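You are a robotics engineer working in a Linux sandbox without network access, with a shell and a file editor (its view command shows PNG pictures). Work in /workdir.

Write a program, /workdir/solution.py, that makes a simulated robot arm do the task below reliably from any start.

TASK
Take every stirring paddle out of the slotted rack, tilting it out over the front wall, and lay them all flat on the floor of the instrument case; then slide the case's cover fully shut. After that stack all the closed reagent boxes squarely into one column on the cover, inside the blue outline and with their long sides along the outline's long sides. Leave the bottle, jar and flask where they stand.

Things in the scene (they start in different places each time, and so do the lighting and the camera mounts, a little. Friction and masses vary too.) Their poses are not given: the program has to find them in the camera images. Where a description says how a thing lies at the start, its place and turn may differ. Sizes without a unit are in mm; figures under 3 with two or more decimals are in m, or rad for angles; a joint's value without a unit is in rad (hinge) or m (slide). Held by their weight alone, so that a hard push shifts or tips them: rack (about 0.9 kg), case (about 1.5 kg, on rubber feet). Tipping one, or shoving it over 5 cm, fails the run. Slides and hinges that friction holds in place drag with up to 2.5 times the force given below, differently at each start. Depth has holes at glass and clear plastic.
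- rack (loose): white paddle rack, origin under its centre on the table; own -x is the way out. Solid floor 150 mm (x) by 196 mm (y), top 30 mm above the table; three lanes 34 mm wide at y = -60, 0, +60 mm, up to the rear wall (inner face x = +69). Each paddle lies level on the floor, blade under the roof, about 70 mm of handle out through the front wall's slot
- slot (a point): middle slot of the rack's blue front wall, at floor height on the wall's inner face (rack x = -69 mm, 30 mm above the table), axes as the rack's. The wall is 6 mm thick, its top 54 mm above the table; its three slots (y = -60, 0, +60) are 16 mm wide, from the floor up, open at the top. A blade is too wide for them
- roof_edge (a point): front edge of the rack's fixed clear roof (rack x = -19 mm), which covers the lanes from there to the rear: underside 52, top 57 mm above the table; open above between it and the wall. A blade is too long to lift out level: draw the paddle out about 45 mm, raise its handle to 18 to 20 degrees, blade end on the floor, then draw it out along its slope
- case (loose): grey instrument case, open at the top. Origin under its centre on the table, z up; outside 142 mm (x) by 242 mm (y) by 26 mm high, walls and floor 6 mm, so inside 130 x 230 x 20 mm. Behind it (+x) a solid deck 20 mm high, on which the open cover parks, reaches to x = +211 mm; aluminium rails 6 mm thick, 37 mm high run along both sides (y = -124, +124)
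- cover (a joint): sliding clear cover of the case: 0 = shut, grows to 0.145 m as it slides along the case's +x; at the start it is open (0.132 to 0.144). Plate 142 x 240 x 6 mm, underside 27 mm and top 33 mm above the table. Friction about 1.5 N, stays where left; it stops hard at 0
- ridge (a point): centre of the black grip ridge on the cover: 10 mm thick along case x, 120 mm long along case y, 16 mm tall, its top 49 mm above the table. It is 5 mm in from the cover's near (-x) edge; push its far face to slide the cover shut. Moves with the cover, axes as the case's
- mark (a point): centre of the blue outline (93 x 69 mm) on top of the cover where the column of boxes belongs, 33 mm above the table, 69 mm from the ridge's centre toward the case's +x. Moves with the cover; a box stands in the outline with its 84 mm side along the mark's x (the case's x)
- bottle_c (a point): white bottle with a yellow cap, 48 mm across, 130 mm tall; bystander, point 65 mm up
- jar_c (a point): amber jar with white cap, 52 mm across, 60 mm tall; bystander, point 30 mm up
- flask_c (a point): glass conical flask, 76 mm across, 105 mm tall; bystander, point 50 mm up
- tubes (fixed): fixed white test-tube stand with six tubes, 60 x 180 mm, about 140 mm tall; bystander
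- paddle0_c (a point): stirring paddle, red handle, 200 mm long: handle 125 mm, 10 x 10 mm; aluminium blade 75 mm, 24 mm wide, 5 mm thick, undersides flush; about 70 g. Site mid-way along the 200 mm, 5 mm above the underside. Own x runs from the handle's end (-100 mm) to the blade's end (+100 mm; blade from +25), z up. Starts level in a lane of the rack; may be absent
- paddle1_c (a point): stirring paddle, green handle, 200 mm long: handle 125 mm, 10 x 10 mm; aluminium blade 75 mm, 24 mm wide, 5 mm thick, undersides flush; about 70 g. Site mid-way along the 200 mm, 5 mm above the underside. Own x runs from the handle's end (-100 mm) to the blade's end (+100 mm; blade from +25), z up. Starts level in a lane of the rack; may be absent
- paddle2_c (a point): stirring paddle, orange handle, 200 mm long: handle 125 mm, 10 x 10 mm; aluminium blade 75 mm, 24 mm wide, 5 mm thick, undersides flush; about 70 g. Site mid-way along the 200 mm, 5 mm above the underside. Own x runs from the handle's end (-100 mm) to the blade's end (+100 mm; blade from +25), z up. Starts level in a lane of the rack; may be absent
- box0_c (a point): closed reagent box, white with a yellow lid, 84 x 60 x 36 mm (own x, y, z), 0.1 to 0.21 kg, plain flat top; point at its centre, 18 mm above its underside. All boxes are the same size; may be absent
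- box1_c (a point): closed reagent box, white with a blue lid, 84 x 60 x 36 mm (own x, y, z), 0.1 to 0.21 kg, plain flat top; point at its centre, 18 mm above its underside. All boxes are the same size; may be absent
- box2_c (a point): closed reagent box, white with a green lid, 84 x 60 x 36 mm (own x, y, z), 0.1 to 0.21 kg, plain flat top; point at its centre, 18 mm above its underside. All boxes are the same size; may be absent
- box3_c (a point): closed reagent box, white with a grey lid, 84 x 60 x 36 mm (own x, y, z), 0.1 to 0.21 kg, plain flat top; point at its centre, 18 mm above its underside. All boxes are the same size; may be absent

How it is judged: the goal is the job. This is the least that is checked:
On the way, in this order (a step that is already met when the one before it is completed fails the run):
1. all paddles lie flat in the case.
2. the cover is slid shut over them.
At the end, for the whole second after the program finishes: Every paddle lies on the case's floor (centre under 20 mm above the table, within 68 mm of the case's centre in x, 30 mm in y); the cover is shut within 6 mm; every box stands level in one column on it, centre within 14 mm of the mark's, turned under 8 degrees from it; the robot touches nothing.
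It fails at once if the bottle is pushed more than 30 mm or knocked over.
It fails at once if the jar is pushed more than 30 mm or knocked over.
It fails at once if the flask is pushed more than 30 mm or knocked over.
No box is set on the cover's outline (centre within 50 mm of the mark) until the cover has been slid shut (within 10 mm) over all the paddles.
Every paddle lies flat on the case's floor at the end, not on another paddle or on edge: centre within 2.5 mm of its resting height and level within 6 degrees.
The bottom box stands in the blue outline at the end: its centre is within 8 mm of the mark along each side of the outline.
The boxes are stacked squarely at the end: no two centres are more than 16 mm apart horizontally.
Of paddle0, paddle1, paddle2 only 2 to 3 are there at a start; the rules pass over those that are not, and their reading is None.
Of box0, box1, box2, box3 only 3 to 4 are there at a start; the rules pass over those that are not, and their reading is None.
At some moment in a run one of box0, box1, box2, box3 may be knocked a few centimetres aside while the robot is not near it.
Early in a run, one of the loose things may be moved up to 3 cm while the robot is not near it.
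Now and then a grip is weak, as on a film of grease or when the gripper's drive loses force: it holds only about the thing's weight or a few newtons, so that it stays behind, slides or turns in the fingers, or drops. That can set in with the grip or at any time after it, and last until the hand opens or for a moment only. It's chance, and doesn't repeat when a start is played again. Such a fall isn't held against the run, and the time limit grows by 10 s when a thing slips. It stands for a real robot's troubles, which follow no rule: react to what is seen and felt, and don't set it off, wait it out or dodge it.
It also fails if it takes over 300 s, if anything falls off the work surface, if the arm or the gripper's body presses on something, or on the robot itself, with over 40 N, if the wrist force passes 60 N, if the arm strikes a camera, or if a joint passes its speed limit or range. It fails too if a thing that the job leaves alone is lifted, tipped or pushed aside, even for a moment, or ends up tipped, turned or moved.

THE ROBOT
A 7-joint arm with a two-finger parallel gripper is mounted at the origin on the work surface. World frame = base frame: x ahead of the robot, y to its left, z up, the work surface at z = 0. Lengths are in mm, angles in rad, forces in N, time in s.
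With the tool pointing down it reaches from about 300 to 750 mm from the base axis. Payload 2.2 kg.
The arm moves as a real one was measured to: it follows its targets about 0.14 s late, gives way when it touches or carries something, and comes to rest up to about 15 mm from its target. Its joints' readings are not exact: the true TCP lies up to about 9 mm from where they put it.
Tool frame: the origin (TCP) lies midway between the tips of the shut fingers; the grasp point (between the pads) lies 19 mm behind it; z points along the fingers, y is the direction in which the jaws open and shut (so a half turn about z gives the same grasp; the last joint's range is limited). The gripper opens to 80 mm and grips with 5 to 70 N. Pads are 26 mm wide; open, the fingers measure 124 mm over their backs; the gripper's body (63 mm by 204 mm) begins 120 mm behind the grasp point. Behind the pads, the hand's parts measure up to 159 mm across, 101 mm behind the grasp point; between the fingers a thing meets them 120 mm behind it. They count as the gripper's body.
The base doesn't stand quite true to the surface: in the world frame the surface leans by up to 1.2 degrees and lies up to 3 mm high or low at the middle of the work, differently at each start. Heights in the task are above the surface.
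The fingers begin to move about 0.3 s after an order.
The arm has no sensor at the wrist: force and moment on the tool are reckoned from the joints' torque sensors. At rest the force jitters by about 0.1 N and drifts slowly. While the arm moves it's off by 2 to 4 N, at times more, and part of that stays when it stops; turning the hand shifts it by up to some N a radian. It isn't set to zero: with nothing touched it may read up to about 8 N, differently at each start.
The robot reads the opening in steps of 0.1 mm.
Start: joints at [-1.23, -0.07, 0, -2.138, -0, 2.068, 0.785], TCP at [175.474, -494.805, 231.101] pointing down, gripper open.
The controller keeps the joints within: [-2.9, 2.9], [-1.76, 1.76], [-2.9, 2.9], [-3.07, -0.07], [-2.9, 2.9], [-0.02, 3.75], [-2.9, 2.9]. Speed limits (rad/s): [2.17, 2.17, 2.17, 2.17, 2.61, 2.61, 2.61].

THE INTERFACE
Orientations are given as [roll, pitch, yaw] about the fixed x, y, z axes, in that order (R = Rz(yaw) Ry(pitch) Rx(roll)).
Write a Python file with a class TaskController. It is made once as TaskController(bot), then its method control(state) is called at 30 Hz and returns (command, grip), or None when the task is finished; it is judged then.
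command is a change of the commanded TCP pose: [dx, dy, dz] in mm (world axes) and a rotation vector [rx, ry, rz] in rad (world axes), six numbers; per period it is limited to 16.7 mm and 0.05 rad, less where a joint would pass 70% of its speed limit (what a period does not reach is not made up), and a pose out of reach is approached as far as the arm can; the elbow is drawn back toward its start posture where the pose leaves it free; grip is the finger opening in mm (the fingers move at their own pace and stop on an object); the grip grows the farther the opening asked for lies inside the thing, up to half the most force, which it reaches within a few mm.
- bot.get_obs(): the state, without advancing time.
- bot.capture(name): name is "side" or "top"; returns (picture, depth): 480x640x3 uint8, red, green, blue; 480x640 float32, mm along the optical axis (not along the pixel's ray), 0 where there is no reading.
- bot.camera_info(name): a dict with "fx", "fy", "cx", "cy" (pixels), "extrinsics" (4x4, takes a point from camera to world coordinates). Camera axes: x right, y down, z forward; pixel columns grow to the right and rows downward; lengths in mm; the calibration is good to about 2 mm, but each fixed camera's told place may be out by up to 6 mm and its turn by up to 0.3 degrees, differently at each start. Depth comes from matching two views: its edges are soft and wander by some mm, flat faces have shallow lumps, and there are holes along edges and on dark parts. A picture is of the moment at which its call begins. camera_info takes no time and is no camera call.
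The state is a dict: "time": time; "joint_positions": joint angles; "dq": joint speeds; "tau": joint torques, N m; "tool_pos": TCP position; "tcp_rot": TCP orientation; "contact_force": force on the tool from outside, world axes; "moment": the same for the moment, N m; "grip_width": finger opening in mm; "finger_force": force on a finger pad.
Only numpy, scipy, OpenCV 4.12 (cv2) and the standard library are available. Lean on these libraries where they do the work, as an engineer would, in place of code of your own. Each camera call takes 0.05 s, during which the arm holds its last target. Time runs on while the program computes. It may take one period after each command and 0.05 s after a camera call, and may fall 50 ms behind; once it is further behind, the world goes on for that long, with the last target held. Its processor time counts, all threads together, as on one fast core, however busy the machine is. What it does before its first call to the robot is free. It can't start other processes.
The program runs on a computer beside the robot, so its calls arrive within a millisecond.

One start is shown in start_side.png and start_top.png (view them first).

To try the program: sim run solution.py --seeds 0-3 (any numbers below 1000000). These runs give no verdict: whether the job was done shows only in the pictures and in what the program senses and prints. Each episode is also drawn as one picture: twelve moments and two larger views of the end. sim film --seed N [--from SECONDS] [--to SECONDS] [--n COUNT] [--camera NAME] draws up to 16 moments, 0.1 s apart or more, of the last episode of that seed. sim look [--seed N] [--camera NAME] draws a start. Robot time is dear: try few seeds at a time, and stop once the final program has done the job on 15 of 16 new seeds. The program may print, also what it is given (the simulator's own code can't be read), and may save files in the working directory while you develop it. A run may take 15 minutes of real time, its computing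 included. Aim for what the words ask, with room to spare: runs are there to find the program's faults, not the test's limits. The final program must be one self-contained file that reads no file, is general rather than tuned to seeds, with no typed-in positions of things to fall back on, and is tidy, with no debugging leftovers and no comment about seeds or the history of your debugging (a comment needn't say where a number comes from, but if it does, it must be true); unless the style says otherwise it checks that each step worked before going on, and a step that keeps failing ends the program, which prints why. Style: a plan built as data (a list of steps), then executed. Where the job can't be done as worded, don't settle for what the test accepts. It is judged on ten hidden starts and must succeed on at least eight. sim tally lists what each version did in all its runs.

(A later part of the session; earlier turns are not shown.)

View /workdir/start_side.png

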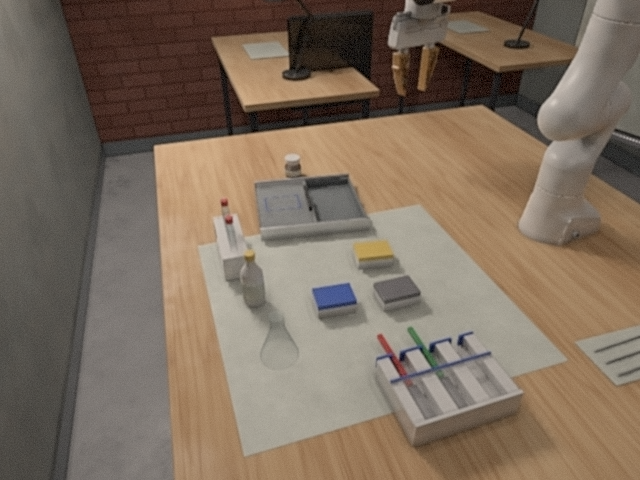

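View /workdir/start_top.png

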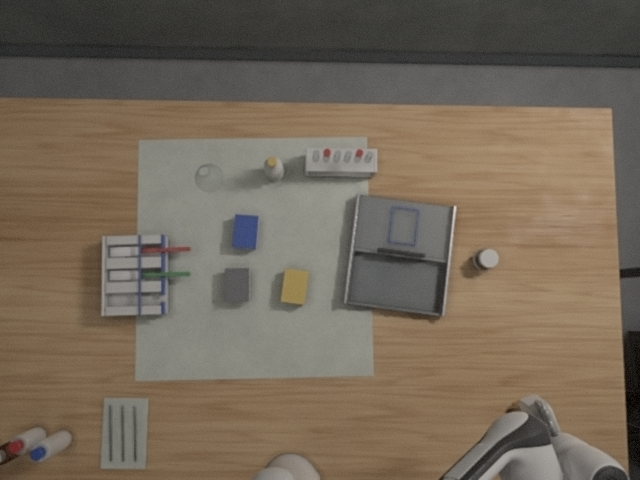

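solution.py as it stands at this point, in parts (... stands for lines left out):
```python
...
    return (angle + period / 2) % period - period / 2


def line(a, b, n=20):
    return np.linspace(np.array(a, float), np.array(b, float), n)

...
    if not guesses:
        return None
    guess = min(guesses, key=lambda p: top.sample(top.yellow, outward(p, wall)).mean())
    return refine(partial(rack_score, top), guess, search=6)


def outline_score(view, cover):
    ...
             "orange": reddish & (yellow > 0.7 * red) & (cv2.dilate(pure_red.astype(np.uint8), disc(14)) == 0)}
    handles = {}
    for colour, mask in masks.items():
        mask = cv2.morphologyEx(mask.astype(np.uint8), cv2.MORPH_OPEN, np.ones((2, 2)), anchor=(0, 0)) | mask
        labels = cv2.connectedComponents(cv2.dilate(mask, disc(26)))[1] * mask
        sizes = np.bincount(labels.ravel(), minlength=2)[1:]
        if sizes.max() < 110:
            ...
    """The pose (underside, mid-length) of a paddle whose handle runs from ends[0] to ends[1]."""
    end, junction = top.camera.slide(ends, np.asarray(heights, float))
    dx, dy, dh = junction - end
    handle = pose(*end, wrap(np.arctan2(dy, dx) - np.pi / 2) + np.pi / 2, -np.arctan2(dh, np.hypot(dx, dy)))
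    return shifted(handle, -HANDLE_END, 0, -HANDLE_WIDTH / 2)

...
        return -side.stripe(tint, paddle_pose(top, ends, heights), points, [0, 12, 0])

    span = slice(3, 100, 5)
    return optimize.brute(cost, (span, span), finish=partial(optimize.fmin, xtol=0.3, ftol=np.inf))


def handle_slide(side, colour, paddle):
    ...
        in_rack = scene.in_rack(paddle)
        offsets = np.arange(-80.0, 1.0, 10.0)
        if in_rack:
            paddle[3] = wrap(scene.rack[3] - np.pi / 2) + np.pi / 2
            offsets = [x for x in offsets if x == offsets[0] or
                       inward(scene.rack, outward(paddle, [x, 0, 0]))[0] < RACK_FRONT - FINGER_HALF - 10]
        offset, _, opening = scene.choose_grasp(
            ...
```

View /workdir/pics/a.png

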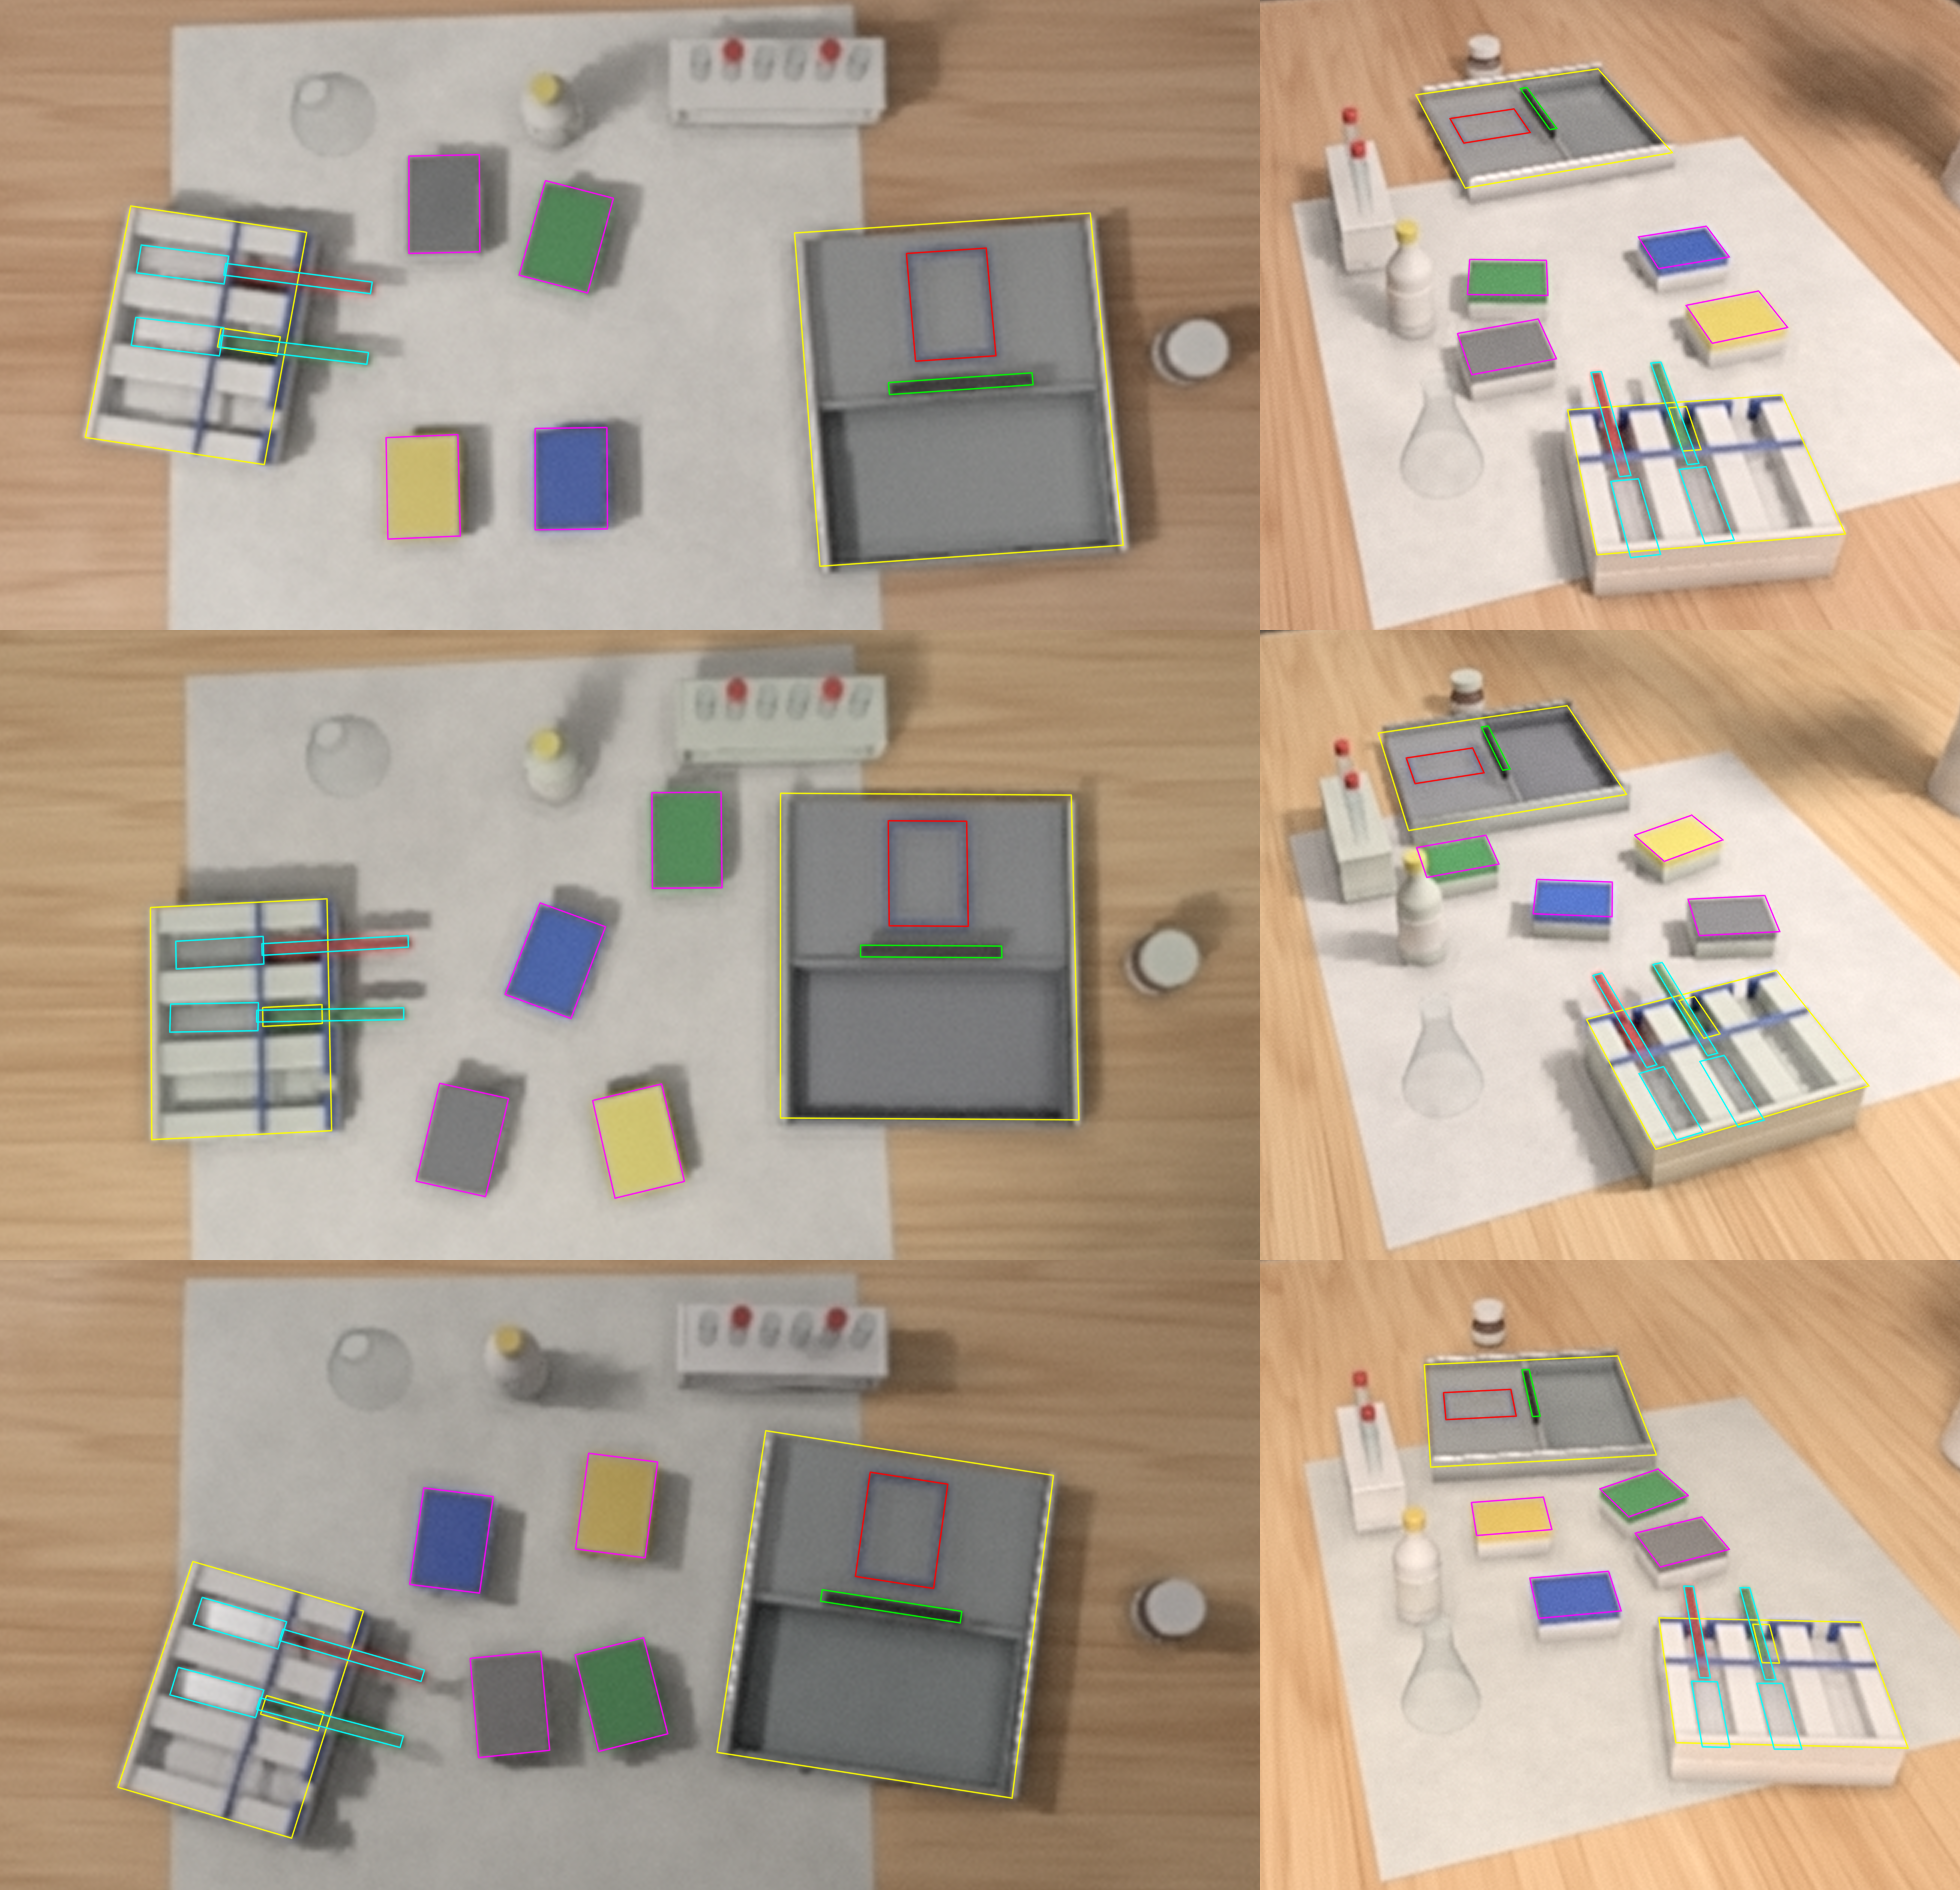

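```bash
cd /workdir; python3 - <<'E'
s=open('solution.py').read()
s=s.replace("""    return optimize.brute(cost, (span, span), finish=partial(optimize.fmin, xtol=0.3, ftol=np.inf))
""","""    return optimize.fmin(cost, optimize.brute(cost, (span, span), finish=None), xtol=0.3, ftol=np.inf, disp=False)
""")
s=s.replace("""            paddle[3] = wrap(scene.rack[3] - np.pi / 2) + np.pi / 2
""","""            x, y, z = inward(scene.rack, paddle[:3])
            paddle = shifted(scene.rack, x, RACK_LANES[abs(RACK_LANES - y).argmin()], z) + pose(pitch=paddle[4])
""")
s=s.replace("""    return refine(partial(rack_score, top), guess, search=6)
""","""    rack = refine(partial(rack_score, top), guess, search=6)
    return np.r_[rack[:3], paddle_yaw(rack[3]), 0.0]
""")
s=s.replace("wrap(np.arctan2(dy, dx) - np.pi / 2) + np.pi / 2,","paddle_yaw(np.arctan2(dy, dx)),")
s=s.replace("""def line(a, b""",'''def paddle_yaw(angle):
    """The same direction, within the range of yaw that the last joint covers best."""
    return wrap(angle - np.pi / 2) + np.pi / 2


def line(a, b''')
s=s.replace("""        mask = cv2.morphologyEx(mask.astype(np.uint8), cv2.MORPH_OPEN, np.ones((2, 2)), anchor=(0, 0)) | mask
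""","""        mask = mask.astype(np.uint8)
""")
open('solution.py','w').write(s)
E
cat > dev/hooks.py <<'E'

# ======== development hooks
import pickle as _pk, os as _os
np.set_printoptions(precision=1,suppress=True,linewidth=200)
def _f(p): return None if p is None else np.r_[p[:3],np.degrees(p[3:])]
_L=dict(trace=[],looks=[],shots=[])
def _wrap(cls,name,post):
    o=getattr(cls,name)
    def g(self,*a,**k):
        r=o(self,*a,**k); post(self,r,*a); return r
    setattr(cls,name,g)
def _look(j,r,*a):
    sc=j.scene; t=j.arm.state['time']; m=j.mark
    s=f'   look {t:.1f} open {sc.opening:.1f} case {_f(sc.case)[[0,1,3]]} rack {None if sc.rack is None else _f(sc.rack)[[0,1,3]]}'
    if not j.felt_stop:
        for c,p in j.paddles.items():
            if sc.in_rack(p): s+=f' {c}:rack{inward(sc.rack,outward(p,[100,0,0]))[0]:.0f}/{np.degrees(p[4]):.0f}'
            elif j.lanes: s+=f' {c}:{np.r_[inward(j.lane(c),p[:3]),np.degrees(p[3]-j.lane(c)[3]),np.degrees(p[4])]}'
    else:
        for c,b in sc.boxes.items():
            s+=f' {c}:{np.r_[inward(m,b[:3]),np.degrees(b[3]-m[3])]}' if np.linalg.norm(b[:2]-m[:2])<100 else f' {c}:{_f(b)[:3].round()}'
        s+=f' {j.column()}'
    print(s)
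    _L['looks'].append(dict(t=t,**{n:((cv2.cvtColor(v.lab,cv2.COLOR_Lab2RGB)*255).round().astype(np.uint8),np.nan_to_num(v.depth).astype(np.float16)) for n,v in(('top',sc.top),('side',sc.side))}))
_wrap(Job,'look',_look)
_hs=handle_slide
def handle_slide(v,c,p):
    r=_hs(v,c,p); print('   slide',r); return r
_dr=drift
def drift(v,p):
    r=_dr(v,p)
    if r.any(): print('   drift',r)
    return r
_ft=find_fingertips
def find_fingertips(v,h):
    _L['shots'].append((cv2.cvtColor(v.lab,cv2.COLOR_Lab2BGR)*255,v.camera.project(h[:3])))
    return _ft(v,h)
_cg=Scene.choose_grasp
def _cg2(s,*a):
    r=_cg(s,*a)
    if tuple(r) not in((0,10,78.),(-70.,-2.,28.)): print('   grasp',np.array(r))
    return r
Scene.choose_grasp=_cg2
_sd=Job.set_down
def _sd2(j,h,m):
    yield from _sd(j,h,m)
    print(f'   set_down dh {j.height_over(h):.1f} exy {j.arm.position[:2]-j.to_arm(h)[:2]} w {j.arm.state["grip_width"]:.1f} ff {j.arm.state["finger_force"]:.1f}')
Job.set_down=_sd2
_TC=TaskController
class TaskController(_TC):
    def control(s,st):
        r=super().control(st); a=s.job.arm
        _L['trace'].append(np.r_[st['time'],a.target,a.position,a.error,st['contact_force'],a.grip,st['grip_width'],st['finger_force'],a.holding or 0,st['joint_positions'],st['moment']])
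        if r is None:
            print('anchors',{k:(v[0],v[1]-v[0]) for k,v in s.job.to_arm.anchors.items()})
            T=np.array(_L['trace']); hold=T[:,21]>0
            if hold.any(): print('min finger force while holding',T[hold,20].min(),'q range',T[:,22:29].min(0),T[:,22:29].max(0))
            b=s.job.top.bot; _L['top_i']=b.camera_info('top'); _L['side_i']=b.camera_info('side')
            n='%d'%(_L['top_i']['extrinsics'][0,3]*100); print('id',n)
            _pk.dump(_L,open(f'/workdir/data/r{n}.pkl','wb'))
        return r
E
cat > dev/go.sh <<'E'
cd /workdir; cat solution.py dev/hooks.py $2 > dev/dbg.py; sim run dev/dbg.py --seeds $1
E
OMP_NUM_THREADS=1 python3 dev/off.py | grep len; time sh dev/go.sh 0
```

```text
    red len 118 [34.7 37.5] [-103.6  -60.4   30.    66.4  -57.4   30. ] dyaw 1.0 True
    green len 122 [36.6 37. ] [-111.2   -0.9   30.    58.8    4.7   30. ] dyaw 1.9 True
    red len 124 [38.4 35. ] [-111.3  -59.5   30.    58.7  -60.4   30. ] dyaw -0.3 True
    green len 117 [40.8 33. ] [-104.6    0.9   30.    65.3   -5.    30. ] dyaw -2.0 True
    red len 119 [36.5 41.6] [-106.9  -60.1   30.    63.1  -59.7   30. ] dyaw 0.1 True
    green len 117 [36.4 41. ] [-105.5   -1.5   30.    64.5    1.7   30. ] dyaw 1.1 True
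    red len 122 [35.4 40.3] [-110.8  -60.3   30.    59.2  -63.7   30. ] dyaw -1.1 True
    orange len 120 [35.9 37.1] [-105.8   61.6   30.    64.2   57.9   30. ] dyaw -1.3 True
    green len 120 [36.9 40.4] [-104.9   -0.1   30.    65.1    3.    30. ] dyaw 1.0 True
    orange len 120 [38.4 38.7] [-104.1   59.    30.    65.9   61.    30. ] dyaw 0.7 True
    red len 118 [37.1 40.7] [-104.2  -60.1   30.    65.8  -59.1   30. ] dyaw 0.3 True
    green len 115 [37.6 40.5] [-103.7    0.6   30.    66.3    1.8   30. ] dyaw 0.4 True
    orange len 123 [37.2 38.6] [-109.    59.9   30.    61.    61.3   30. ] dyaw 0.5 True
    red len 124 [36.1 36.9] [-111.1  -59.7   30.    58.9  -61.7   30. ] dyaw -0.7 True
    orange len 124 [36.6 36.8] [-110.9   60.6   30.    59.1   63.2   30. ] dyaw 0.9 True
    red len 122 [35.1 41. ] [-107.7  -59.8   30.    62.3  -61.4   30. ] dyaw -0.5 True
    green len 121 [36.6 42.7] [-107.3   -1.5   30.    62.6    1.7   30. ] dyaw 1.1 True
    orange len 120 [37.8 42.3] [-105.3   60.6   30.    64.7   59.7   30. ] dyaw -0.3 True
seed 0: ran (96.57 s, 1.56 s of it while the program computed)
  peaks (forces smoothed over 0.04 s; joint_speed as a share of its limit): {'wrist_N': 8.24, 'joint_speed': 0.65}
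  printed:
       look 0.4 open 137.2 case [ 472.1 -273.4    3.6] rack [588.5 366.5  81.1] red:rack66/-0 green:rack59/-0
      10.8 s  calibrate at the case: done
       look 22.4 open 144.0 case [ 465.3 -273.6    3.5] rack [588.5 366.5  81. ] red:rack66/-0 green:rack59/-0
      22.4 s  calibrate at the rack: done
       slide -2.0
       slide -3.0
       set_down dh 0.3 exy [0.8 0.4] w 7.6 ff 40.5
       look 42.4 open 143.2 case [ 466.  -273.4    3.5] rack [588.7 366.6  81. ] red:[-0.3  1.2  0.   0.  -0. ] green:rack58/-0
      42.4 s  stow the red paddle: done
       slide -3.0
       slide -2.0
      53.3 s  stow the green paddle: it slipped out of the fingers
       look 56.9 open 143.2 case [ 466.1 -273.5    3.5] rack [588.9 366.5  81.1] red:[-0.2  1.3  0.  -0.1 -0. ] green:[ 487.4 -150.5   26.3  -12.4  -18.8]
      62.9 s  stow the green paddle: the fingers closed to 6 mm, not 10
       look 66.7 open 143.2 case [ 466.1 -274.     3.7] rack [589.2 366.4  80.9] red:[ 0.8  1.1  0.  -0.3 -0. ] green:[ 487.4 -153.1   26.3  -12.6  -18.9]
      72.3 s  stow the green paddle: the fingers closed to 6 mm, not 10
       look 76.1 open 143.2 case [ 466.  -273.     3.4] rack [588.8 366.5  81.1] red:[ 0.2  1.2  0.   0.1 -0. ] green:[ 487.5 -150.3   26.   -12.1  -18.5]
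      81.7 s  stow the green paddle: the fingers closed to 6 mm, not 10
       look 85.5 open 143.2 case [ 466.1 -273.5    3.5] rack [588.8 366.4  81. ] red:[ 0.1  1.2  0.  -0.1 -0. ] green:[ 488.2 -152.    26.5  -12.1  -18.8]
      91.1 s  stow the green paddle: the fingers closed to 6 mm, not 10
       look 94.9 open 143.2 case [ 465.9 -273.     3.3] rack [588.8 366.4  81.1] red:[-0.7  1.1  0.   0.1 -0. ] green:[ 488.4 -150.4   26.1  -11.4  -18.3]
      94.9 s  giving up: 'stow the green paddle' failed 5 times, last because the fingers closed to 6 mm, not 10
    anchors {'case': (array([ 471.2, -225.6,   60.9]), array([-5.5, -8. ,  3.9])), 'rack': (array([555.3, 379.2,  85.4]), array([-0.6, -9. ,  3.7]))}
    min finger force while holding 19.56976644694805 q range [-1.2 -0.8 -0.3 -2.8 -0.4  1.7 -1.7] [ 0.6  0.8  0.4 -1.2  0.7  2.6  0.9]
    id 43031
seed 0 drawn, picture: /workdir/pics/film_11_0.png
1 run

real	1m18.012s
user	0m0.018s
sys	0m0.018s
```

View /workdir/pics/film_11_0.png

```bash
cd /workdir; cat > dev/tr.py <<'E'
import sys,pickle,numpy as np
np.set_printoptions(precision=1,suppress=True,linewidth=200)
T=np.array(pickle.load(open(f'/workdir/data/r{sys.argv[1]}.pkl','rb'))['trace'])
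for r in T[(T[:,0]>=float(sys.argv[2]))&(T[:,0]<=float(sys.argv[3]))][::int(sys.argv[4])]:
    print('%.2f'%r[0],np.r_[r[1:4],np.degrees(r[4:6])],'e',r[9:12],np.degrees(r[12:15]),'F',r[15:18],'g',r[18:21])
E
python3 dev/tr.py 43031 26 41 6; python3 dev/tr.py 43031 47 54 4; sim film --seed 0 --from 47 --to 55 --n 12
```

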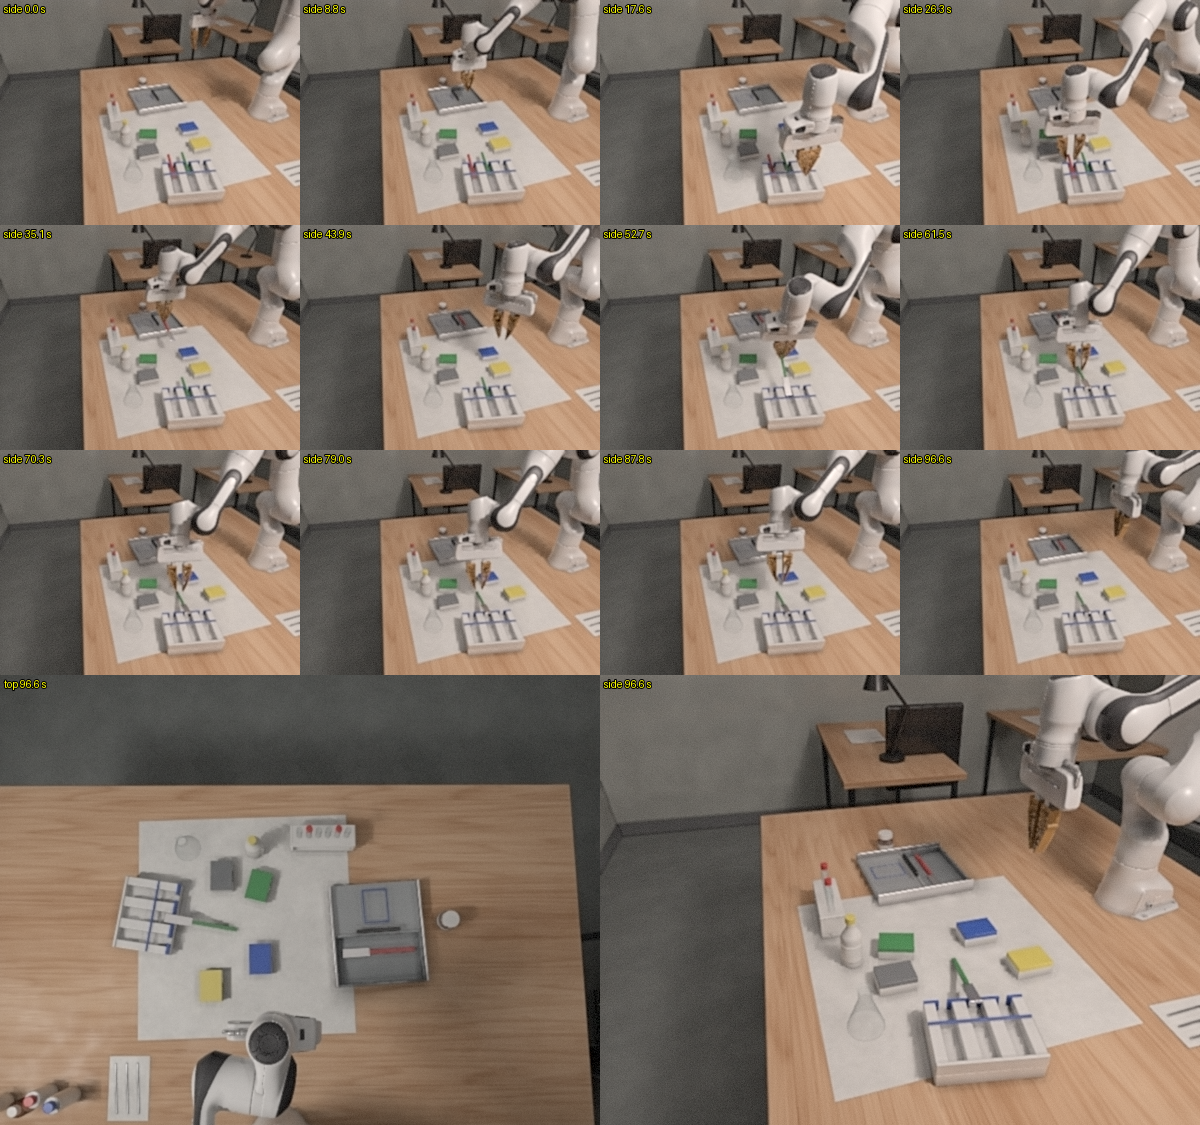

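```text
26.01 [629.9 244.5  46.1  80.6   0. ] e [1.8 0.9 2.2] [ 0.1 -0.1 -0.1] F [ -6.6 -12.9  -0.5] g [28. 28.  0.]
26.21 [629.9 244.5  42.   80.6   0. ] e [1.5 0.8 2.9] [ 0.1 -0.1 -0.1] F [ -7.  -15.5  -3.4] g [28. 28.  0.]
26.41 [629.9 244.5  38.   80.6   0. ] e [ 0.3  0.5 -2.1] [ 0.   0.1 -0. ] F [ -8.  -15.1  -3.4] g [28. 28.  0.]
26.61 [629.9 244.5  34.1  80.6   0. ] e [ 0.3  0.3 -1.6] [ 0.1  0.1 -0. ] F [ -7.2 -15.5  -3.1] g [28. 28.  0.]
26.81 [629.9 244.5  31.9  80.6   0. ] e [0.5 0.5 1.7] [ 0.1 -0.  -0. ] F [ -5.6 -15.   -2.3] g [28. 28.  0.]
27.01 [629.9 244.5  31.7  80.6   0. ] e [0.1 0.3 0.8] [ 0.1  0.  -0. ] F [ -6.5 -14.8  -2.2] g [28. 28.  0.]
27.21 [629.9 244.5  31.7  80.6   0. ] e [0.  0.2 0.6] [ 0.1  0.  -0. ] F [ -6.3 -14.5  -2.5] g [ 0. 28.  0.]
27.41 [629.9 244.5  31.7  80.6   0. ] e [-0.3  0.1  0.3] [ 0.   0.1 -0. ] F [ -5.4 -14.4  -2.9] g [ 0. 28.  0.]
27.61 [629.9 244.5  31.7  80.6   0. ] e [-0.4  0.1  0.3] [ 0.   0.1 -0. ] F [ -5.6 -14.4  -2.6] g [ 0.  21.8  0. ]
27.81 [629.9 244.5  31.7  80.6   0. ] e [-0.4  0.1  0.2] [ 0.   0.1 -0. ] F [ -6.1 -14.8  -2.5] g [ 0.   7.6 35. ]
28.01 [629.9 244.4  31.9  80.6   0.1] e [-0.4  0.1  0.2] [ 0.   0.1 -0. ] F [ -6.8 -14.3  -2.7] g [ 0.   7.6 35. ]
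28.21 [629.6 242.3  34.7  80.6   0.9] e [-0.5 -0.4  0.8] [-0.2  0.1  0. ] F [ -6.8 -14.1  -3.2] g [ 0.   7.6 35. ]
28.41 [628.9 238.4  40.2  80.6   2.6] e [ 0.4 -2.   2. ] [-0.7 -0.2  0.2] F [ -5.6 -13.9  -3.3] g [ 0.   7.6 35. ]
28.61 [628.2 234.2  45.7  80.6   4.4] e [-1.  -2.1  1.4] [-0.3 -0.   0.1] F [ -5.5 -12.6  -3.4] g [ 0.   7.6 35. ]
28.81 [627.4 229.6  50.9  80.6   6.1] e [-0.9 -1.5  1.7] [-0.2 -0.   0. ] F [ -7.3 -11.7  -3.5] g [ 0.   7.6 35. ]
29.01 [626.7 224.9  56.   80.6   7.9] e [-0.4  0.4  0.4] [-0.1 -0.1  0. ] F [ -6.6 -14.   -1.7] g [ 0.   7.6 35. ]
29.21 [625.9 220.1  61.   80.6   9.6] e [ 0.4 -0.7  0.4] [-0.  -0.1 -0. ] F [ -7.4 -14.5  -2.7] g [ 0.   7.6 35. ]
29.41 [625.  215.   65.7  80.6  11.2] e [-0.  -0.1  0.2] [-0. -0.  0.] F [ -5.9 -13.9  -3.7] g [ 0.   7.6 35. ]
29.61 [624.2 210.2  70.7  80.6  12.9] e [-0.2  0.4  0.2] [-0. -0.  0.] F [ -6.5 -13.6  -3.6] g [ 0.   7.6 35. ]
29.81 [623.6 206.7  76.6  80.6  14.9] e [ 0.7  0.1 -0.2] [-0.  -0.1 -0. ] F [ -6.6 -12.   -2.1] g [ 0.   7.6 35. ]
30.01 [623.2 203.8  82.9  80.6  17.2] e [ 2.   0.9 -2.3] [-0.1 -0.   0. ] F [ -5.2 -13.8  -1.7] g [ 0.   7.6 35. ]
30.21 [622.7 201.1  88.7  80.6  19.2] e [ 2.2  0.2 -3.1] [-0.1 -0.   0. ] F [ -6.8 -13.4  -0.8] g [ 0.   7.6 35. ]
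30.41 [622.5 200.1  90.9  80.6  20. ] e [ 0.1 -0.3  0.9] [ 0. -0. -0.] F [ -5.4 -13.7  -1. ] g [ 0.   7.6 35. ]
30.61 [622.5 200.1  91.   80.6  20. ] e [-1.4 -0.6 -0.3] [ 0.1  0.  -0. ] F [ -5.3 -13.9   0.1] g [ 0.   7.6 35. ]
30.86 [622.5 200.   91.   80.6  20. ] e [-1.8  0.4 -0.5] [0.2 0.1 0.1] F [ -6.2 -13.5   1. ] g [ 0.   7.6 35. ]
31.06 [622.1 197.5  92.   80.6  20. ] e [-1.8 -0.2 -0.3] [0.2 0.1 0.1] F [ -6.4 -14.    0.9] g [ 0.   7.6 35. ]
31.26 [621.1 191.4  94.2  80.6  20. ] e [-2.7 -2.   1.3] [0.3 0.1 0.2] F [ -4.9 -13.4  -1. ] g [ 0.   7.6 35. ]
31.46 [620.  184.9  96.6  80.6  20. ] e [-2.3 -1.   2.2] [0.5 0.1 0.6] F [ -7.3 -13.2  -0.3] g [ 0.   7.6 35. ]
31.66 [618.9 178.5  99.   80.6  20. ] e [ 0.1 -0.4 -1.1] [0.3 0.1 0.2] F [ -6.2 -13.9   0.3] g [ 0.   7.6 35. ]
31.86 [617.9 172.  101.4  80.6  20. ] e [ 0.4  0.1 -0.3] [0.1 0.  0.1] F [ -4.9 -14.1  -0.2] g [ 0.   7.6 35. ]
32.06 [616.8 165.5 103.8  80.6  20. ] e [-0.2 -0.1  1.6] [ 0.  -0.1  0.1] F [ -6.4 -12.9  -0.3] g [ 0.   7.6 35. ]
32.26 [615.7 159.2 106.1  80.6  20. ] e [-0.1 -0.7 -0.7] [-0.  -0.   0.1] F [ -6.5 -13.4  -0.5] g [ 0.   7.6 35. ]
32.46 [615.2 155.9 107.3  80.6  20. ] e [ 0.5  0.4 -0.4] [-0. -0.  0.] F [ -6.7 -13.4  -1.9] g [ 0.   7.6 35. ]
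32.66 [615.1 155.6 107.4  80.6  20. ] e [0.6 0.9 0.3] [-0. -0.  0.] F [ -6.3 -15.7  -0.4] g [ 0.   7.6 35. ]
32.91 [615.1 155.6 107.4  80.6  20. ] e [0.4 0.8 0. ] [-0. -0.  0.] F [ -7.7 -14.8   0.5] g [ 0.   7.6 35. ]
33.11 [615.1 155.6 110.   80.6  20. ] e [0.4 0.8 0.2] [-0.  0.  0.] F [ -7.7 -14.8   0.8] g [ 0.   7.6 35. ]
33.31 [615.1 155.5 120.3  80.6  20. ] e [-0.4  0.4  2.9] [-0.1  0.2 -0.1] F [ -5.6 -13.4  -0.4] g [ 0.   7.6 35. ]
33.51 [613.1 147.5 129.1  80.8  19.7] e [1.1 0.3 1.9] [-0.1  0.1 -0.1] F [ -7.9 -13.1  -2.3] g [ 0.   7.6 35. ]
33.71 [606.1 120.6 128.   81.4  18.6] e [-3.4 -7.6 -5.5] [ 0.2  0.1 -0.1] F [ -5.2 -11.7  -0.1] g [ 0.   7.6 35. ]
33.91 [597.9  88.8 124.4  82.2  17.4] e [-6.7  1.2  1.6] [ 0.3 -0.2  0.2] F [ -5.4 -15.   -0.7] g [ 0.   7.6 35. ]
34.11 [589.8  57.1 120.7  83.   16.1] e [0.4 3.9 0.7] [ 0.  -0.3  0.2] F [ -6.5 -14.9  -0.4] g [ 0.   7.6 35. ]
34.31 [581.5  25.  117.1  83.8  14.9] e [ 1.9 -5.1 -4.9] [-0.   0.1 -0.2] F [ -5.2 -13.2  -1. ] g [ 0.   7.6 35. ]
34.51 [570.3 -18.5 112.1  84.9  13.1] e [-0.6  5.6  3.2] [ 0.5 -0.2 -0.1] F [ -6.3 -14.4   0.6] g [ 0.   7.6 35. ]
34.71 [554.6 -79.4 105.1  86.4  10.7] e [-2.7 -2.7  0.2] [ 0.5 -0.2 -0.2] F [ -5.4 -11.8  -2.1] g [ 0.   7.6 35. ]
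34.91 [ 538.2 -142.9   97.9   87.9    8.2] e [ 1.6  2.7 -3.4] [ 0. -0. -0.] F [ -5.  -15.6  -1. ] g [ 0.   7.6 35. ]
35.11 [ 521.9 -206.3   90.6   89.5    5.7] e [ 6.6  1.7 -0.8] [-0.2 -0.1  0.1] F [ -5.1 -14.5  -2.9] g [ 0.   7.6 35. ]
35.31 [ 505.5 -269.8   83.4   91.     3.2] e [ 5.  -9.5 -4.7] [-0.4  0.3 -0.2] F [ -5.7 -11.6  -1.5] g [ 0.   7.6 35. ]
35.51 [ 490.5 -328.1   76.7   92.5    1. ] e [ 4.3  2.3 -2. ] [0.3 0.4 0.1] F [ -5.  -16.5  -2.6] g [ 0.   7.6 35. ]
35.71 [ 484.5 -351.4   74.1   93.     0. ] e [3.  4.9 3.3] [ 0.1 -0.3  0.1] F [ -6.  -15.7  -3.2] g [ 0.   7.6 35. ]
35.96 [ 484.3 -352.2   73.9   93.1    0. ] e [-3.2  4.4  3.1] [-0.2  0.  -0.3] F [ -5.1 -15.2  -1.4] g [ 0.   7.6 35. ]
36.16 [ 484.3 -352.2   71.4   93.1    0. ] e [-6.6 -0.5  3.2] [-0.4  0.1 -0.8] F [ -3.1 -14.3  -2.9] g [ 0.   7.6 35. ]
36.36 [ 484.3 -352.2   61.2   93.1    0. ] e [-1.2  2.7 -1.4] [-0.5  0.  -0.1] F [ -6.8 -15.8  -3. ] g [ 0.   7.6 35. ]
36.56 [ 484.3 -352.2   53.    93.1    0. ] e [ 0.3 -3.1 -3.5] [-0.3  0.1 -0.1] F [ -4.5 -15.4  -2. ] g [ 0.   7.6 35. ]
36.76 [ 484.3 -352.2   52.    93.1    0. ] e [ 1.7 -3.4 -0.2] [-0.2  0.  -0.1] F [ -5.3 -15.7  -3.7] g [ 0.   7.6 35. ]
36.96 [ 484.3 -352.2   51.5   93.1    0. ] e [3.2 0.  1.4] [-0.1  0.   0. ] F [ -4.4 -14.3  -2.7] g [ 0.   7.6 35. ]
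37.16 [ 484.3 -352.2   45.    93.1    0. ] e [-1.3 -1.7 -1.8] [ 0.1  0.2 -0. ] F [ -4.5 -14.7  -1.7] g [ 0.   7.6 35. ]
37.36 [ 484.3 -352.2   32.6   93.1    0. ] e [ 1.  -0.2 -3.8] [-0.1 -0.   0.1] F [ -4.5 -15.9  -2.3] g [ 0.   7.6 35. ]
37.56 [ 484.3 -352.2   23.2   93.1    0. ] e [0.9 0.4 1.7] [-0.  -0.1  0. ] F [ -5.1 -15.4  -3.7] g [ 0.   7.6 35. ]
37.76 [ 484.3 -352.2   18.6   93.1    0. ] e [-0.2 -1.2  2.7] [-0.  -0.1 -0.1] F [ -5.9 -16.3  -1.6] g [ 0.   7.6 35. ]
37.96 [ 484.3 -352.2   14.6   93.1    0. ] e [ 0.2  1.2 -1.6] [0. 0. 0.] F [ -5.3 -14.7  -3.3] g [ 0.   7.6 35. ]
38.16 [ 484.3 -352.2   10.6   93.1    0. ] e [-0.6  0.1 -1.2] [ 0.  0. -0.] F [ -4.5 -16.7  -3.8] g [ 0.   7.6 35. ]
38.36 [ 485.1 -351.9   11.3   93.1    0. ] e [-0.3  0.3  0.5] [ 0.   0.1 -0. ] F [ -3.9 -13.    1.1] g [21.   7.6 36.8]
38.56 [ 485.1 -351.9   11.3   93.1    0. ] e [-0.6  0.7  0.3] [0.1 0.1 0. ] F [ -3.  -15.1  -2.2] g [21.   7.6 35.4]
38.76 [ 485.1 -351.9   11.3   93.1    0. ] e [-0.7  0.9  0.2] [0.1 0.1 0. ] F [ -3.  -15.1  -1.9] g [21.  18.9  0.3]
38.96 [ 485.1 -351.9   11.3   93.1    0. ] e [-0.7  0.8  0.3] [0.1 0.1 0. ] F [ -3.1 -14.8  -1.4] g [21.  21.   0.6]
39.16 [ 485.1 -351.9   11.8   93.1    0. ] e [-0.7  0.8  0.4] [0.1 0.1 0. ] F [ -3.5 -14.4  -0.9] g [21.  21.   0.8]
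39.36 [ 485.1 -351.9   16.1   93.1    0. ] e [-0.8  0.8  1.7] [0.1 0.1 0. ] F [ -3.8 -13.9  -1.6] g [21.  21.   0.6]
39.56 [ 485.1 -351.9   26.2   93.1    0. ] e [-0.8  0.1  4.2] [-0.  -0.1 -0. ] F [ -3.3 -13.3  -3.9] g [21. 21.  0.]
39.76 [ 485.1 -351.9   47.9   93.1    0. ] e [-1.1  0.5  2.2] [-0. -0. -0.] F [ -5.1 -15.2  -1.8] g [21. 21.  0.]
39.96 [ 485.  -351.7   73.8   93.     0. ] e [-0.5  0.2  0.8] [-0.1  0.  -0. ] F [ -5.2 -14.7  -3.5] g [21. 21.  0.]
40.16 [ 479.  -339.7   95.7   89.8    0. ] e [-0.7  0.3 -1.1] [-0.1  0.1  0. ] F [ -4.6 -14.2  -3.1] g [21. 21.  0.]
40.36 [ 461.  -303.5  109.6   80.3    0. ] e [-7.2 10.3 -1.3] [-0.1  0.1 -0.6] F [ -3.2 -16.5  -2.1] g [21. 21.  0.]
40.56 [ 440.6 -262.4  121.9   69.4    0. ] e [-4.4  2.6  1.1] [-0.5 -0.7 -0.7] F [ -7.8 -13.2  -2.6] g [21. 21.  0.]
40.76 [ 420.1 -221.2  134.1   58.5    0. ] e [ 0.8 -4.2 -3.7] [-0.1 -0.1 -0.5] F [ -7.  -10.8  -3.1] g [21. 21.  0.]
40.96 [ 399.6 -180.1  146.4   47.6    0. ] e [ 2.5  3.6 -0.2] [ 0.2  0.  -0.1] F [ -9.  -12.4  -3.2] g [21. 21.  0.]
47.02 [569.7 247.4  31.7  80.5   0. ] e [ 0.1 -0.1  0.8] [-0.  -0.   0.1] F [ -5.6 -13.3  -2. ] g [28. 28.  0.]
47.15 [569.7 247.4  31.7  80.5   0. ] e [0.1 0.  0.8] [-0. -0.  0.] F [ -5.6 -12.8  -1.8] g [28. 28.  0.]
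47.28 [569.7 247.4  31.7  80.5   0. ] e [-0.1 -0.1  0.7] [-0.  0.  0.] F [ -6.2 -12.6  -1.4] g [ 0. 28.  0.]
47.42 [569.7 247.4  31.7  80.5   0. ] e [-0.3 -0.3  0.6] [-0.  0.  0.] F [ -6.2 -13.1  -1.3] g [ 0. 28.  0.]
47.55 [569.7 247.4  31.7  80.5   0. ] e [-0.4 -0.2  0.7] [-0.  0.  0.] F [ -6.3 -13.3  -1.8] g [ 0.  26.9  0. ]
47.68 [569.7 247.4  31.7  80.5   0. ] e [-0.4 -0.2  0.7] [-0.  0.  0.] F [ -6.4 -13.5  -1.5] g [ 0.  15.6  0. ]
47.82 [569.7 247.4  31.7  80.5   0. ] e [-0.4 -0.3  0.7] [-0.  0.  0.] F [ -5.9 -13.8  -2.1] g [ 0.   7.6 35. ]
47.95 [569.7 247.4  31.7  80.5   0. ] e [-0.5 -0.3  0.8] [-0.  0. -0.] F [ -5.9 -13.6  -1.5] g [ 0.   7.1 21.6]
48.08 [569.6 247.2  32.6  80.5   0.3] e [-0.6 -0.3  0.8] [-0.  0. -0.] F [ -6.  -13.8  -1.8] g [ 0.   7.3 19.6]
48.22 [569.5 246.7  35.4  80.5   1.1] e [-0.9 -0.5  1.4] [-0.2  0.1 -0. ] F [ -6.8 -14.4  -2.4] g [ 0.   7.3 19.6]
48.35 [569.4 246.   39.7  80.5   2.5] e [-0.3 -1.1  2.8] [-0.6 -0.  -0.2] F [ -6.4 -14.2  -2.9] g [ 0.   7.3 19.6]
48.48 [569.2 244.6  44.   80.5   3.9] e [ 0.3 -2.1  2.2] [-0.9 -0.3 -0.5] F [ -5.5 -15.1  -2.3] g [ 0.   7.3 19.6]
48.62 [568.8 242.2  47.8  80.5   5.1] e [-0.5 -2.6 -0. ] [-0.4 -0.1 -0.3] F [ -7.1 -13.   -3.5] g [ 0.   7.3 19.6]
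48.75 [568.3 239.1  51.3  80.5   6.3] e [ 0.3 -3.2 -0.4] [-0.3 -0.  -0.2] F [ -4.9 -12.5  -1.2] g [ 0.   7.3 19.6]
48.88 [567.8 236.   54.7  80.5   7.4] e [ 0.1 -0.5  0.8] [-0.2 -0.1 -0.1] F [ -6.9 -13.5  -2.5] g [ 0.   7.3 19.6]
49.02 [567.2 232.9  58.1  80.5   8.6] e [-0.8  1.3  0.9] [-0.1 -0.1 -0. ] F [ -6.1 -13.8  -1. ] g [ 0.   7.3 19.6]
49.15 [566.7 229.6  61.4  80.5   9.7] e [-0.4 -0.5  0. ] [-0.1 -0.  -0. ] F [ -8.1 -12.6  -1.5] g [ 0.   7.3 19.6]
49.28 [566.1 226.2  64.5  80.5  10.8] e [ 0.5 -1.7 -0.3] [-0.  -0.  -0.1] F [ -5.8 -14.1  -2.2] g [ 0.   7.3 19.6]
49.42 [565.6 222.9  67.7  80.5  11.9] e [ 0.2 -0.2  0.2] [-0. -0. -0.] F [ -6.  -14.6  -1.6] g [ 0.   7.3 19.6]
49.55 [565.1 219.8  71.   80.5  13. ] e [-0.5  1.2  0.4] [-0.  -0.1  0. ] F [ -6.6 -13.5  -2.2] g [ 0.   7.3 19.6]
49.68 [564.7 217.4  74.9  80.5  14.4] e [-0.1  0.4  0.2] [-0. -0.  0.] F [ -6.1 -13.5  -2.1] g [ 0.   7.3 19.6]
49.82 [564.3 215.4  79.1  80.5  15.8] e [ 1.  -0.4 -0.3] [-0.1 -0.  -0. ] F [ -5.7 -13.8  -0.3] g [ 0.   7.3 19.6]
49.95 [564.  213.5  83.3  80.5  17.3] e [ 1.6  0.4 -1.5] [-0.1 -0.  -0. ] F [ -7.  -13.9   0.1] g [ 0.   7.3 19.6]
50.08 [563.7 211.6  87.4  80.5  18.7] e [ 2.   1.3 -3.2] [-0.1  0.   0. ] F [ -4.9 -14.2  -1. ] g [ 0.   7.3 19.6]
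50.22 [563.5 210.4  90.1  80.5  19.7] e [ 2.   0.7 -3.4] [-0.2  0.   0. ] F [ -7.6 -13.7  -0.7] g [ 0.   7.3 19.6]
50.35 [563.4 210.   90.9  80.5  20. ] e [ 1.  -0.5 -1.1] [-0.  0. -0.] F [ -5.6 -13.1   1. ] g [ 0.   7.3 19.6]
50.48 [563.4 210.   91.   80.5  20. ] e [-0.4 -0.6  0.8] [ 0.2 -0.  -0. ] F [ -7.  -13.1  -0.7] g [ 0.   7.3 19.6]
50.62 [563.4 210.   91.   80.5  20. ] e [-1.4  0.5  0.8] [0.2 0.  0.1] F [ -6.9 -13.1  -0.6] g [ 0.   7.3 19.6]
50.80 [563.4 209.9  91.   80.5  20. ] e [-1.5  0.6  0.7] [0.2 0.1 0.1] F [ -6.7 -14.2  -0.5] g [ 0.   7.3 19.6]
50.93 [563.2 208.7  91.5  80.5  20. ] e [-1.4  0.   0.7] [0.2 0.1 0. ] F [ -6.7 -13.6  -0.5] g [ 0.   7.3 19.6]
51.07 [562.7 205.5  92.6  80.5  20. ] e [-1.8 -0.7  1. ] [0.3 0.1 0.1] F [ -7.2 -13.9  -0.4] g [ 0.   7.3 19.6]
51.20 [562.  201.3  94.2  80.5  20. ] e [-3.3 -1.7  1.7] [0.3 0.1 0.3] F [ -6.8 -13.2  -0.3] g [ 0.   7.3 19.6]
51.33 [561.3 197.   95.8  80.5  20. ] e [-4.3 -2.2  1.2] [0.4 0.2 0.5] F [ -5.2 -12.5  -1.8] g [ 0.   7.3 19.6]
51.47 [560.5 192.7  97.4  80.5  20. ] e [-1.6 -0.6 -0.4] [0.5 0.  0.4] F [ -6.2 -11.8   0.4] g [ 0.   7.3 19.6]
51.60 [559.8 188.4  99.   80.5  20. ] e [ 0.2  0.2 -1.7] [0.4 0.  0.2] F [ -4.7 -13.9   0.5] g [ 0.   7.3 19.6]
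51.73 [559.1 184.  100.6  80.5  20. ] e [ 0.4 -0.1 -1.2] [0.3 0.1 0. ] F [ -5.5 -14.4  -1.4] g [ 0.   7.3 19.6]
51.87 [558.4 179.7 102.2  80.5  20. ] e [-0.  -0.4  0.3] [0.2 0.  0. ] F [ -6.4 -12.7  -1.3] g [ 0.   7.3 19.6]
52.00 [557.7 175.4 103.8  80.5  20. ] e [-0.7 -0.1  0.5] [0.2 0.  0. ] F [ -6.9 -13.6   0.6] g [ 0.   7.3 19.6]
52.13 [556.9 171.1 105.4  80.5  20. ] e [-0.5  0.2 -0.3] [ 0.1 -0.   0.1] F [ -7.4 -14.6  -1.5] g [ 0.   7.3 19.6]
52.27 [556.3 167.5 106.7  80.5  20. ] e [ 0.4 -0.2 -0.6] [-0.1 -0.   0.1] F [ -5.5 -13.9  -2.6] g [ 0.   7.3 19.6]
52.40 [556.1 165.8 107.3  80.5  20. ] e [ 0.9 -0.5 -0.1] [-0.1 -0.1  0.1] F [ -7.9 -14.5  -0.9] g [ 0.   7.3 19.6]
52.53 [556.  165.5 107.4  80.5  20. ] e [0.8 0.1 0. ] [-0.2 -0.1  0.1] F [ -6.7 -14.1  -0.3] g [ 0.   7.3 19.6]
52.67 [556.  165.5 107.4  80.5  20. ] e [ 0.7  0.2 -0.1] [-0.2 -0.1  0.1] F [ -5.4 -14.1  -1.1] g [ 0.   7.3 19.6]
52.85 [556.  165.5 107.4  80.5  20. ] e [ 0.7  0.2 -0.1] [-0.2 -0.1  0.1] F [ -5.3 -14.3  -0.9] g [ 0.   7.3 19.6]
52.98 [556.  165.5 108.3  80.5  20. ] e [ 0.6  0.3 -0.1] [-0.1 -0.1  0.1] F [ -5.1 -14.1  -0.6] g [ 0.   7.3 19.6]
53.12 [556.  165.5 112.7  80.5  20. ] e [0.5 0.5 0.7] [-0.1 -0.   0. ] F [ -5.9 -13.6  -0.1] g [ 0.   7.3 19.6]
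53.25 [556.  165.4 120.3  80.5  20. ] e [-0.1  0.3  3.4] [-0.2  0.1 -0. ] F [ -4.1 -13.7  -0.4] g [ 0.   7.3 19.6]
53.38 [556.5 165.3 111.8  80.5  20. ] e [ 0.5  0.4 -3.5] [-0.2  0.2 -0.1] F [ -8.3 -13.5  -0.7] g [20.   5.9 35. ]
53.52 [556.5 165.3 111.8  80.5  20. ] e [ 1.2  0.8 -3.4] [-0.2  0.1 -0.1] F [ -5.6 -13.7   1.1] g [20.   5.9 35. ]
53.65 [556.5 165.3 111.8  80.5  20. ] e [3.1 1.8 0. ] [-0.  -0.2 -0. ] F [ -6.7 -14.3  -1.3] g [20.   7.3 16.9]
53.78 [556.5 165.3 111.8  80.5  20. ] e [2.6 1.4 0.8] [-0.1 -0.1 -0.1] F [ -7.6 -15.6  -0. ] g [20.  17.6  0. ]
53.92 [556.5 165.3 111.8  80.5  20. ] e [2.1 1.1 0.6] [-0.1 -0.1 -0.1] F [ -7.6 -15.9  -0.1] g [20.  19.8  0. ]
picture: /workdir/pics/part_0_0.png
```

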